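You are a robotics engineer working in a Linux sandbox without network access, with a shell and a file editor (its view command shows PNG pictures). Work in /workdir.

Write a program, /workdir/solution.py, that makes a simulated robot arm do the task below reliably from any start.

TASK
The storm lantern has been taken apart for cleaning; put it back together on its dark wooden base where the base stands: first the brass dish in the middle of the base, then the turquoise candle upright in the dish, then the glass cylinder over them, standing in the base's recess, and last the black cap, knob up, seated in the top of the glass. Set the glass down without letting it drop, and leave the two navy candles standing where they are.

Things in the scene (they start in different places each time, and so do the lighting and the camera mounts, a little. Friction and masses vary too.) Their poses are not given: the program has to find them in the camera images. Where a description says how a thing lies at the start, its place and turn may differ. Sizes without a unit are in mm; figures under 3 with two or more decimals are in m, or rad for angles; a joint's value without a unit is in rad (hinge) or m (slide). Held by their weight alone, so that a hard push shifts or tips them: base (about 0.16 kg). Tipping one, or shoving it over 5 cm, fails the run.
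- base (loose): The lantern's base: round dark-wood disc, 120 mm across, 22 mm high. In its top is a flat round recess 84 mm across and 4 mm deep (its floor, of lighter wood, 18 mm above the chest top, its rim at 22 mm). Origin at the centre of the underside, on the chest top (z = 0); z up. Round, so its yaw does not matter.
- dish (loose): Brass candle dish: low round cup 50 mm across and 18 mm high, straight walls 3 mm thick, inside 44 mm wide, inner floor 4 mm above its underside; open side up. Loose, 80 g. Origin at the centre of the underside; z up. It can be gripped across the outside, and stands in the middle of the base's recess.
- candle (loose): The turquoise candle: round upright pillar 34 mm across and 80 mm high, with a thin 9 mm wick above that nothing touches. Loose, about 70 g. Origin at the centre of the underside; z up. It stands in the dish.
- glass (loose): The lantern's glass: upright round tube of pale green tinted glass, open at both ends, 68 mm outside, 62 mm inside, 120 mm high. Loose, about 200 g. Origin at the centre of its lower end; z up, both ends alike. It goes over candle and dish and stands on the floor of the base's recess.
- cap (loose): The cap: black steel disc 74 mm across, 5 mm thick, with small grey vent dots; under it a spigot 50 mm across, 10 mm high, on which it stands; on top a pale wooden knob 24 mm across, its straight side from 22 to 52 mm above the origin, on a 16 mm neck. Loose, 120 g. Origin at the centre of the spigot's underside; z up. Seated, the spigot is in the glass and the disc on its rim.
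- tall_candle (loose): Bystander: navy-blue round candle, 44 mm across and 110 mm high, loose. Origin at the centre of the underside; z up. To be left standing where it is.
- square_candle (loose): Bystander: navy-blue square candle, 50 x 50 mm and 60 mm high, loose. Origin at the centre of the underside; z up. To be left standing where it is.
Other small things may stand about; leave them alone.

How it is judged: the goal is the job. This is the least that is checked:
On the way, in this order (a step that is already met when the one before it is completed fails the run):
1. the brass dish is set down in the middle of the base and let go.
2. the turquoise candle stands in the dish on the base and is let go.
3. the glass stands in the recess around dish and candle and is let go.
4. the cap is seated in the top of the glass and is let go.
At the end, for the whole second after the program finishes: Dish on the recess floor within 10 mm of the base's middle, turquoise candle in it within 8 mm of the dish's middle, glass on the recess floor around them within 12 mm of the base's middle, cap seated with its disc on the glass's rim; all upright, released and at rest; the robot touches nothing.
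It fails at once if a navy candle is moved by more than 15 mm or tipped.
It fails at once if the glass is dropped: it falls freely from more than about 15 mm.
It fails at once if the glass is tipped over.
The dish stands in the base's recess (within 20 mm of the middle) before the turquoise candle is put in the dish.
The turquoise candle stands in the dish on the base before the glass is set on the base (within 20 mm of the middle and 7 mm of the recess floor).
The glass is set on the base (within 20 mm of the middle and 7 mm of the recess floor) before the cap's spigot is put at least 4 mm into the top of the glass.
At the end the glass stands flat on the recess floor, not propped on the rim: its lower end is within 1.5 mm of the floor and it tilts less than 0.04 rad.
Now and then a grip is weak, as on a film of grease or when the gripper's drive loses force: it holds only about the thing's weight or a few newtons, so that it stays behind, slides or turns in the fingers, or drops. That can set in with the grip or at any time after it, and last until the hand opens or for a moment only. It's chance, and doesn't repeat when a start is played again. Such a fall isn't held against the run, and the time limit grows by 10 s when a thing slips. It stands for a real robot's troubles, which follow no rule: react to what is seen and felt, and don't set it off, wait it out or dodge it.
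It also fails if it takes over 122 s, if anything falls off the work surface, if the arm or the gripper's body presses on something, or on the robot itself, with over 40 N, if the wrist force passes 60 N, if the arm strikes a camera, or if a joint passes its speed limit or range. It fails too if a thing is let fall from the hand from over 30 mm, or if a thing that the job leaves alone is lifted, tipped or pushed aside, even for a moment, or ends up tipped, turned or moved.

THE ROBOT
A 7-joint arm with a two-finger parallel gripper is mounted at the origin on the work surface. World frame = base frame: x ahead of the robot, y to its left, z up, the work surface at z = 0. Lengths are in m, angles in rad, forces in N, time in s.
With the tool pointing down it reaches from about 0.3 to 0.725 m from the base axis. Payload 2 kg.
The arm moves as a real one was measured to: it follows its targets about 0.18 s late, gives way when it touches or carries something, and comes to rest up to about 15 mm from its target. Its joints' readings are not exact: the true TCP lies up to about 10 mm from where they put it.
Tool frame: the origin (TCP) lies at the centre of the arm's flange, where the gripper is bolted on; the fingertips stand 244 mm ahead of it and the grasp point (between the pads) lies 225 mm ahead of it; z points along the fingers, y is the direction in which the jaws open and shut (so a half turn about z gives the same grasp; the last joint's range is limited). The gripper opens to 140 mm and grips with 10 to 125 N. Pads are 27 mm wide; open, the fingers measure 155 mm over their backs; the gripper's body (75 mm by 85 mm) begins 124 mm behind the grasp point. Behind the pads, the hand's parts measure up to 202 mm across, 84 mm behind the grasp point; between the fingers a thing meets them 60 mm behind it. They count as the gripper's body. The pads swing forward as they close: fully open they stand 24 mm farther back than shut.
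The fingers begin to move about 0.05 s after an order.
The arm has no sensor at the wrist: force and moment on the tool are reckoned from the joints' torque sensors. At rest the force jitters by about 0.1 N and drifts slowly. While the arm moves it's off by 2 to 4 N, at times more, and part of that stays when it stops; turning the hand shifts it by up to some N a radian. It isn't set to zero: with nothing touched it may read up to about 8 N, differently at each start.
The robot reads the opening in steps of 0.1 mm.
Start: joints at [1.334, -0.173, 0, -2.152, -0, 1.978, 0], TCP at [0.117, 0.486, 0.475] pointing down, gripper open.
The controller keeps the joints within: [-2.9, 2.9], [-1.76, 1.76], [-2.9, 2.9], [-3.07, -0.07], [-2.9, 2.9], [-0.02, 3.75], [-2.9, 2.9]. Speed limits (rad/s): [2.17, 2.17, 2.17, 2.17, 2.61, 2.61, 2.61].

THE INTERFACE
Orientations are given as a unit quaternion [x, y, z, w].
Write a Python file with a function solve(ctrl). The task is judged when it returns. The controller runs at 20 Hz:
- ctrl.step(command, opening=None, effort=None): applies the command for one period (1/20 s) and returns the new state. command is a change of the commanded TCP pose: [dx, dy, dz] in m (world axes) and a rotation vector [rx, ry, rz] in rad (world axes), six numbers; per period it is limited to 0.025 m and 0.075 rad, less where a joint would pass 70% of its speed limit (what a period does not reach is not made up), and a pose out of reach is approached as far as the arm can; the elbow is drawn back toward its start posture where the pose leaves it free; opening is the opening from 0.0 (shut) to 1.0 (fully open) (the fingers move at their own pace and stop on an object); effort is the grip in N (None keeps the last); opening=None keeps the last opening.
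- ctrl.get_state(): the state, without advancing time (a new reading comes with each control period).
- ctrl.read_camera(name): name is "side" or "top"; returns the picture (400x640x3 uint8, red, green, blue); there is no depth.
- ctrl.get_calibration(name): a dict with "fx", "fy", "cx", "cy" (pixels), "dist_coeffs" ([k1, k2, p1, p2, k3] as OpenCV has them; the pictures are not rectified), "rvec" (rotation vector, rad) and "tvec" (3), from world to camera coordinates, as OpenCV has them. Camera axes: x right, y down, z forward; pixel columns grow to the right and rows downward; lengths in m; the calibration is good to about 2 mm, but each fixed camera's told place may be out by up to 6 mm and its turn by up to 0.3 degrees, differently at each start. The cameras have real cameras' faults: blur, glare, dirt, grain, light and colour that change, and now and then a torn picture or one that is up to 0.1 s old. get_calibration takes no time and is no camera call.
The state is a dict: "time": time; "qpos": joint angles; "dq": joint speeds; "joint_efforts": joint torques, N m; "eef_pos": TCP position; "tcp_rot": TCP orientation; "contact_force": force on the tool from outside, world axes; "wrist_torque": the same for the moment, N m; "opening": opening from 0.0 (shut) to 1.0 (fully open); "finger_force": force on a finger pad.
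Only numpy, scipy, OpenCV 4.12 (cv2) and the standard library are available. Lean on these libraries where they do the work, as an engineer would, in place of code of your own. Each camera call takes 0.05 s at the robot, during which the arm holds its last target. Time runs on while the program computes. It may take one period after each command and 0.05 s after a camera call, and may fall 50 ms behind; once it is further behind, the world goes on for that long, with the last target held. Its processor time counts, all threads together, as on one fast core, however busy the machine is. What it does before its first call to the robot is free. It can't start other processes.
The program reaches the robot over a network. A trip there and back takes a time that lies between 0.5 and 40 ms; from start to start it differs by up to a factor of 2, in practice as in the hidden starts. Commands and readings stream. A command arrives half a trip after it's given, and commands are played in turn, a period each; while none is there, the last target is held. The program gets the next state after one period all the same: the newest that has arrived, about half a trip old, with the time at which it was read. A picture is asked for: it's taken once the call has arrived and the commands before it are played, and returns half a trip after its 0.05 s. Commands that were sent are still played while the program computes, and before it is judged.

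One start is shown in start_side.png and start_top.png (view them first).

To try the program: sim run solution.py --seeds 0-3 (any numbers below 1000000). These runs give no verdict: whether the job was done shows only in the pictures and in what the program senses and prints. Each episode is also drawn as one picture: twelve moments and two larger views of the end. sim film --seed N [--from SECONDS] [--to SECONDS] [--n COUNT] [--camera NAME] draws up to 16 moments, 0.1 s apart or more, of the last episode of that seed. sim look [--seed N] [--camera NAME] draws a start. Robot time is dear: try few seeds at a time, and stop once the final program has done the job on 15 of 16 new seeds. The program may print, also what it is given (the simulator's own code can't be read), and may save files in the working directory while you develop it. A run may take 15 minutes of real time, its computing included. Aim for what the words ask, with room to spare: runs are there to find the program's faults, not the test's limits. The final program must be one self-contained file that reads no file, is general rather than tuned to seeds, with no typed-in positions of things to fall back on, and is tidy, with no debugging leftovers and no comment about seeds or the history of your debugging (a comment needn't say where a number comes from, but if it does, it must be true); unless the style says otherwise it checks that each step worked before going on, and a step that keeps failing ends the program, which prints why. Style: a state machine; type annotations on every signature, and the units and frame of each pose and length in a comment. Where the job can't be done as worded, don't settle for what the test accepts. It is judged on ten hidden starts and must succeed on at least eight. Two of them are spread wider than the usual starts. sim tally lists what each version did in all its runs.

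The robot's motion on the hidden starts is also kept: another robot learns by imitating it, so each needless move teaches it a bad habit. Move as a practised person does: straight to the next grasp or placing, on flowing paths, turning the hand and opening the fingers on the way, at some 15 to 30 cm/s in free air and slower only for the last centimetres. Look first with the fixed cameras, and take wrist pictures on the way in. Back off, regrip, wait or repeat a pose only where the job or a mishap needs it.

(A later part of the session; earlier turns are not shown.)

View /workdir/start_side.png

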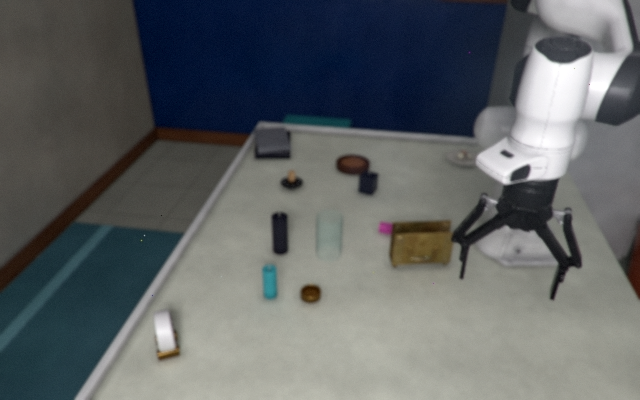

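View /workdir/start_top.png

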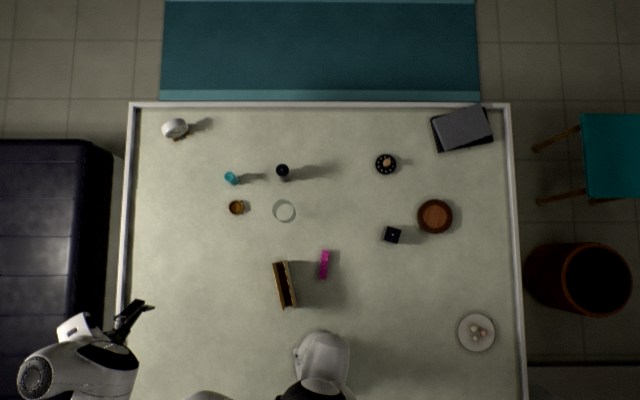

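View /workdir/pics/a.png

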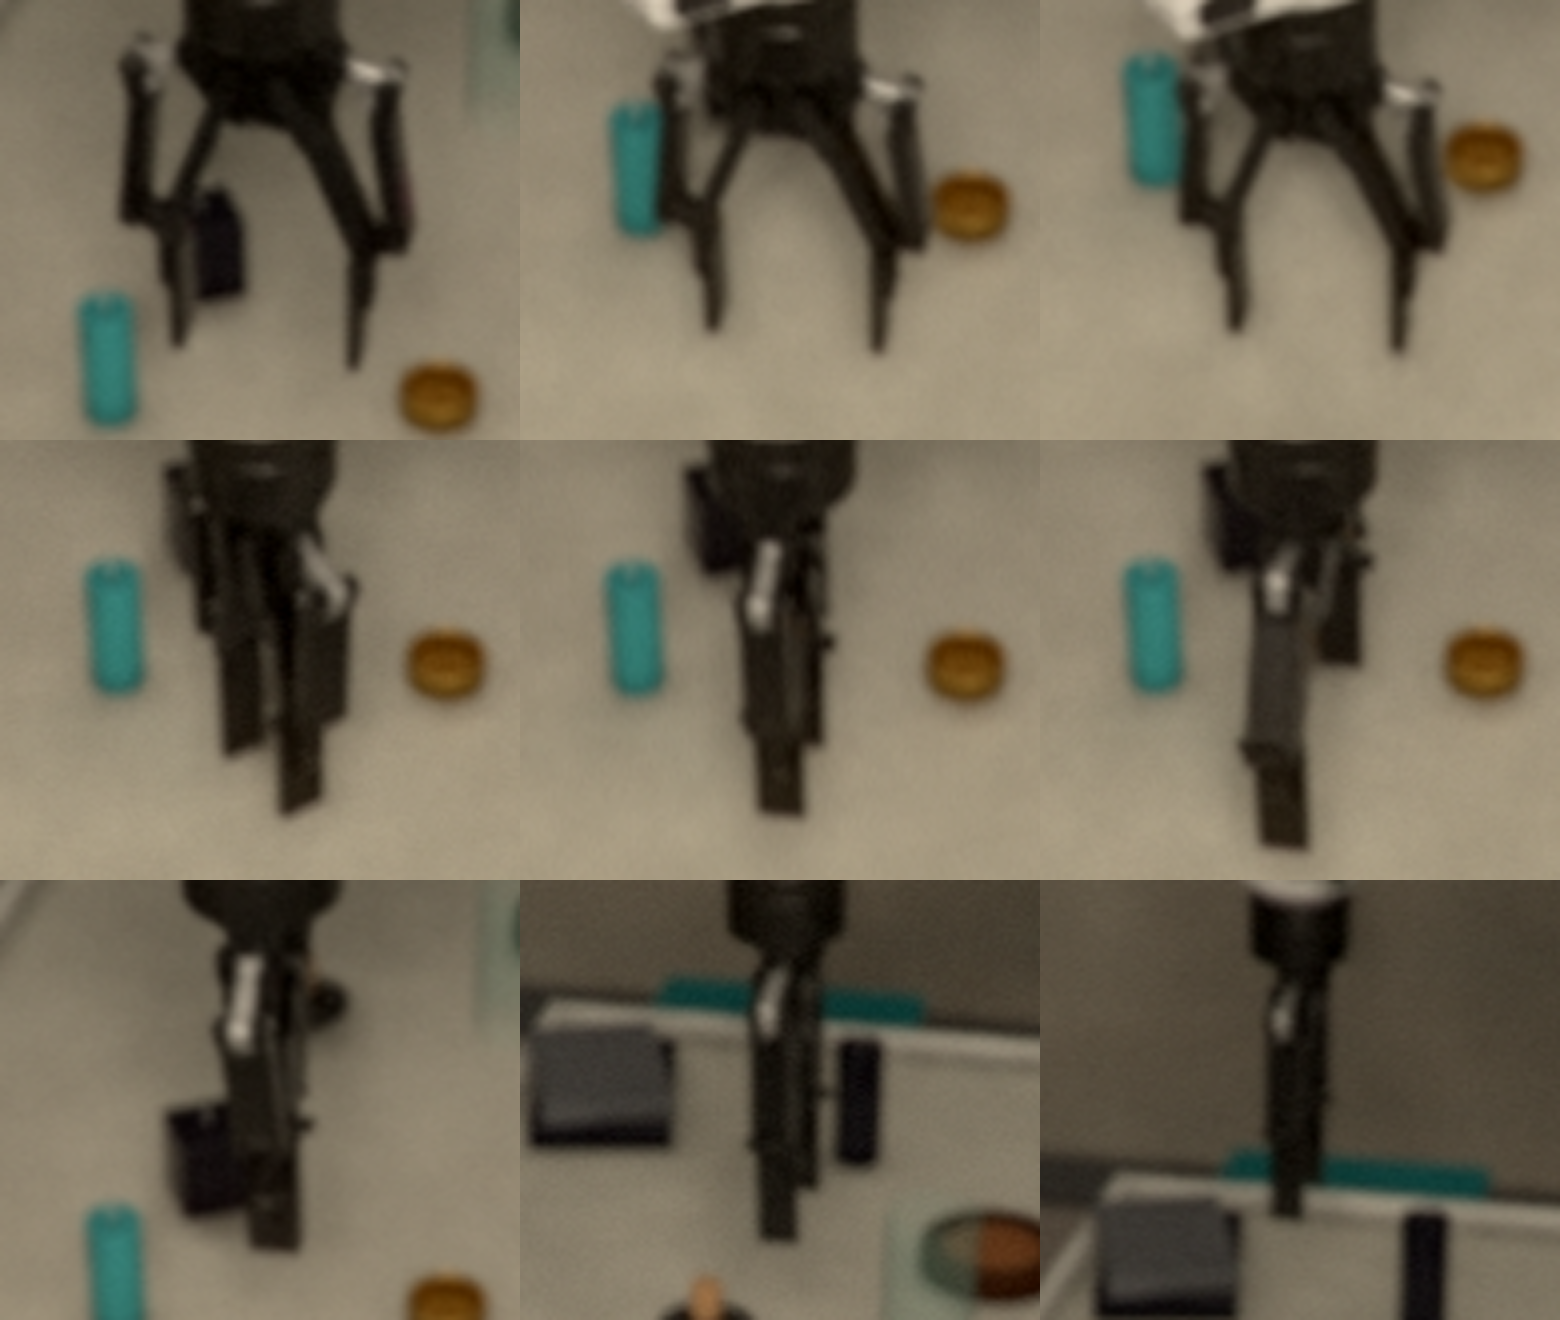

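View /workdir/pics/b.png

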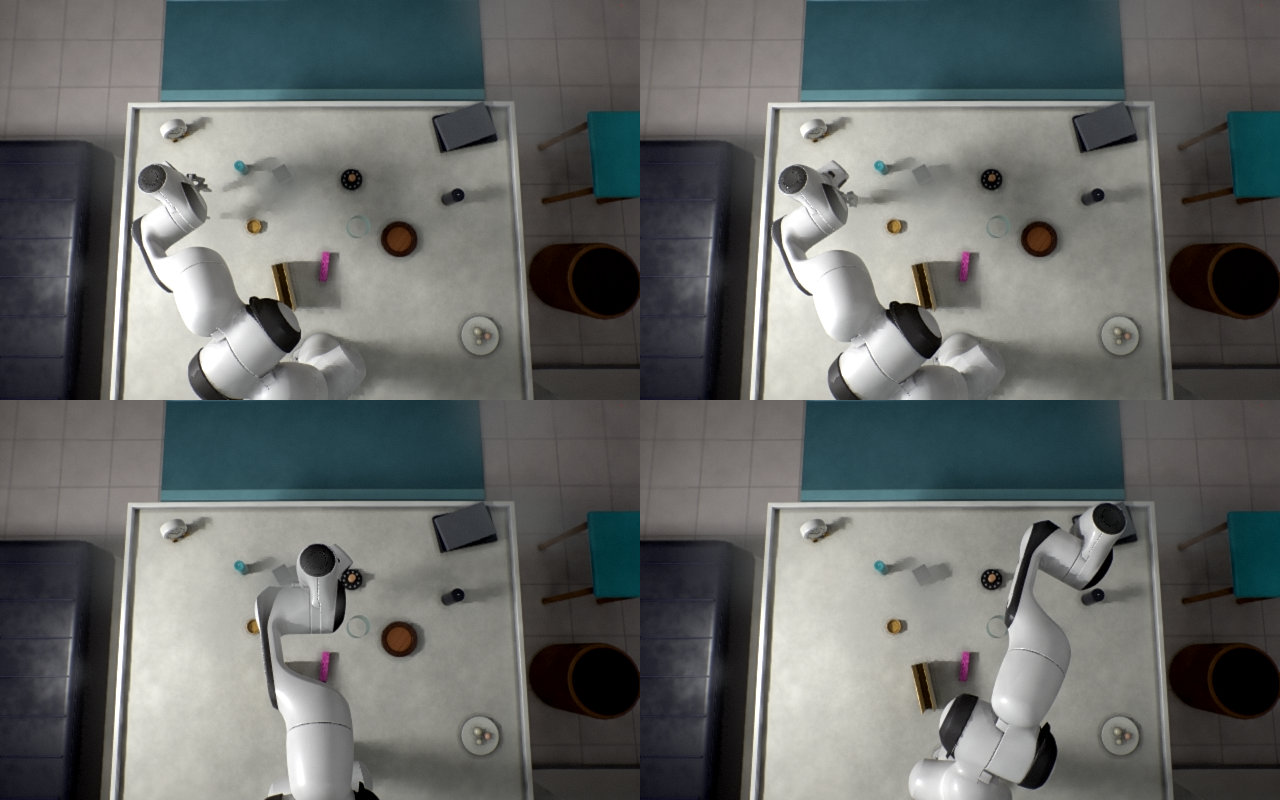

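```bash
cd /workdir; python3 - <<'E'
import pickle,numpy as np,cv2
def crop(s,n,u,v,w=60):
    d=pickle.load(open(f'data/{s:03d}.pkl','rb'));a=np.mean(d[n],0).astype(np.uint8)
    return cv2.resize(a[v-w//2:v+w//2,u-w//2:u+w//2],(420,420),interpolation=cv2.INTER_CUBIC)
T=[crop(1,'side',283,266,80),crop(2,'side',290,310,100),crop(1,'side',329,292),crop(1,'side',254,215),
crop(1,'top',240,185,50),crop(0,'top',358,226,50),crop(0,'top',352,179,50),crop(0,'top',399,238,50),
crop(0,'top',254,226,36),crop(0,'top',240,167,36),crop(11,'top',326,190,60),crop(11,'side',302,205,80)]
cv2.imwrite('pics/a.png',np.vstack([np.hstack(T[i*4:i*4+4]) for i in range(3)])[...,::-1])
for s in range(24):
    d=pickle.load(open(f'data/{s:03d}.pkl','rb'))
    print(s,[ (np.round([np.std(d[n][i].astype(float)-d[n][i+1]) for i in (0,1)],1).tolist()) for n in('side','top')])
E
```

View /workdir/pics/a.png

```text
0 [[2.3, 2.3], [1.8, 1.8]]
1 [[3.9, 6.0], [1.8, 1.8]]
2 [[2.4, 2.4], [4.9, 4.8]]
3 [[2.6, 2.6], [2.2, 2.2]]
4 [[4.4, 4.4], [5.3, 5.2]]
5 [[2.5, 2.5], [1.7, 1.8]]
6 [[13.8, 7.9], [8.7, 8.6]]
7 [[5.6, 3.7], [1.9, 2.3]]
8 [[2.5, 2.5], [6.5, 11.0]]
9 [[2.7, 3.2], [7.9, 7.9]]
10 [[8.7, 8.8], [2.1, 2.1]]
11 [[24.4, 24.1], [22.6, 23.1]]
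12 [[9.6, 9.7], [2.2, 2.2]]
13 [[2.5, 2.5], [4.6, 4.6]]
14 [[2.9, 2.9], [16.3, 16.3]]
15 [[3.2, 4.4], [2.0, 2.0]]
16 [[2.5, 2.5], [4.8, 4.8]]
17 [[5.2, 4.4], [8.6, 8.6]]
18 [[2.3, 2.3], [1.9, 1.9]]
19 [[2.5, 2.5], [1.9, 1.9]]
20 [[2.5, 2.5], [43.5, 25.2]]
21 [[5.5, 5.4], [2.7, 2.1]]
22 [[2.5, 2.9], [31.8, 19.0]]
23 [[3.3, 3.2], [1.8, 1.8]]
```

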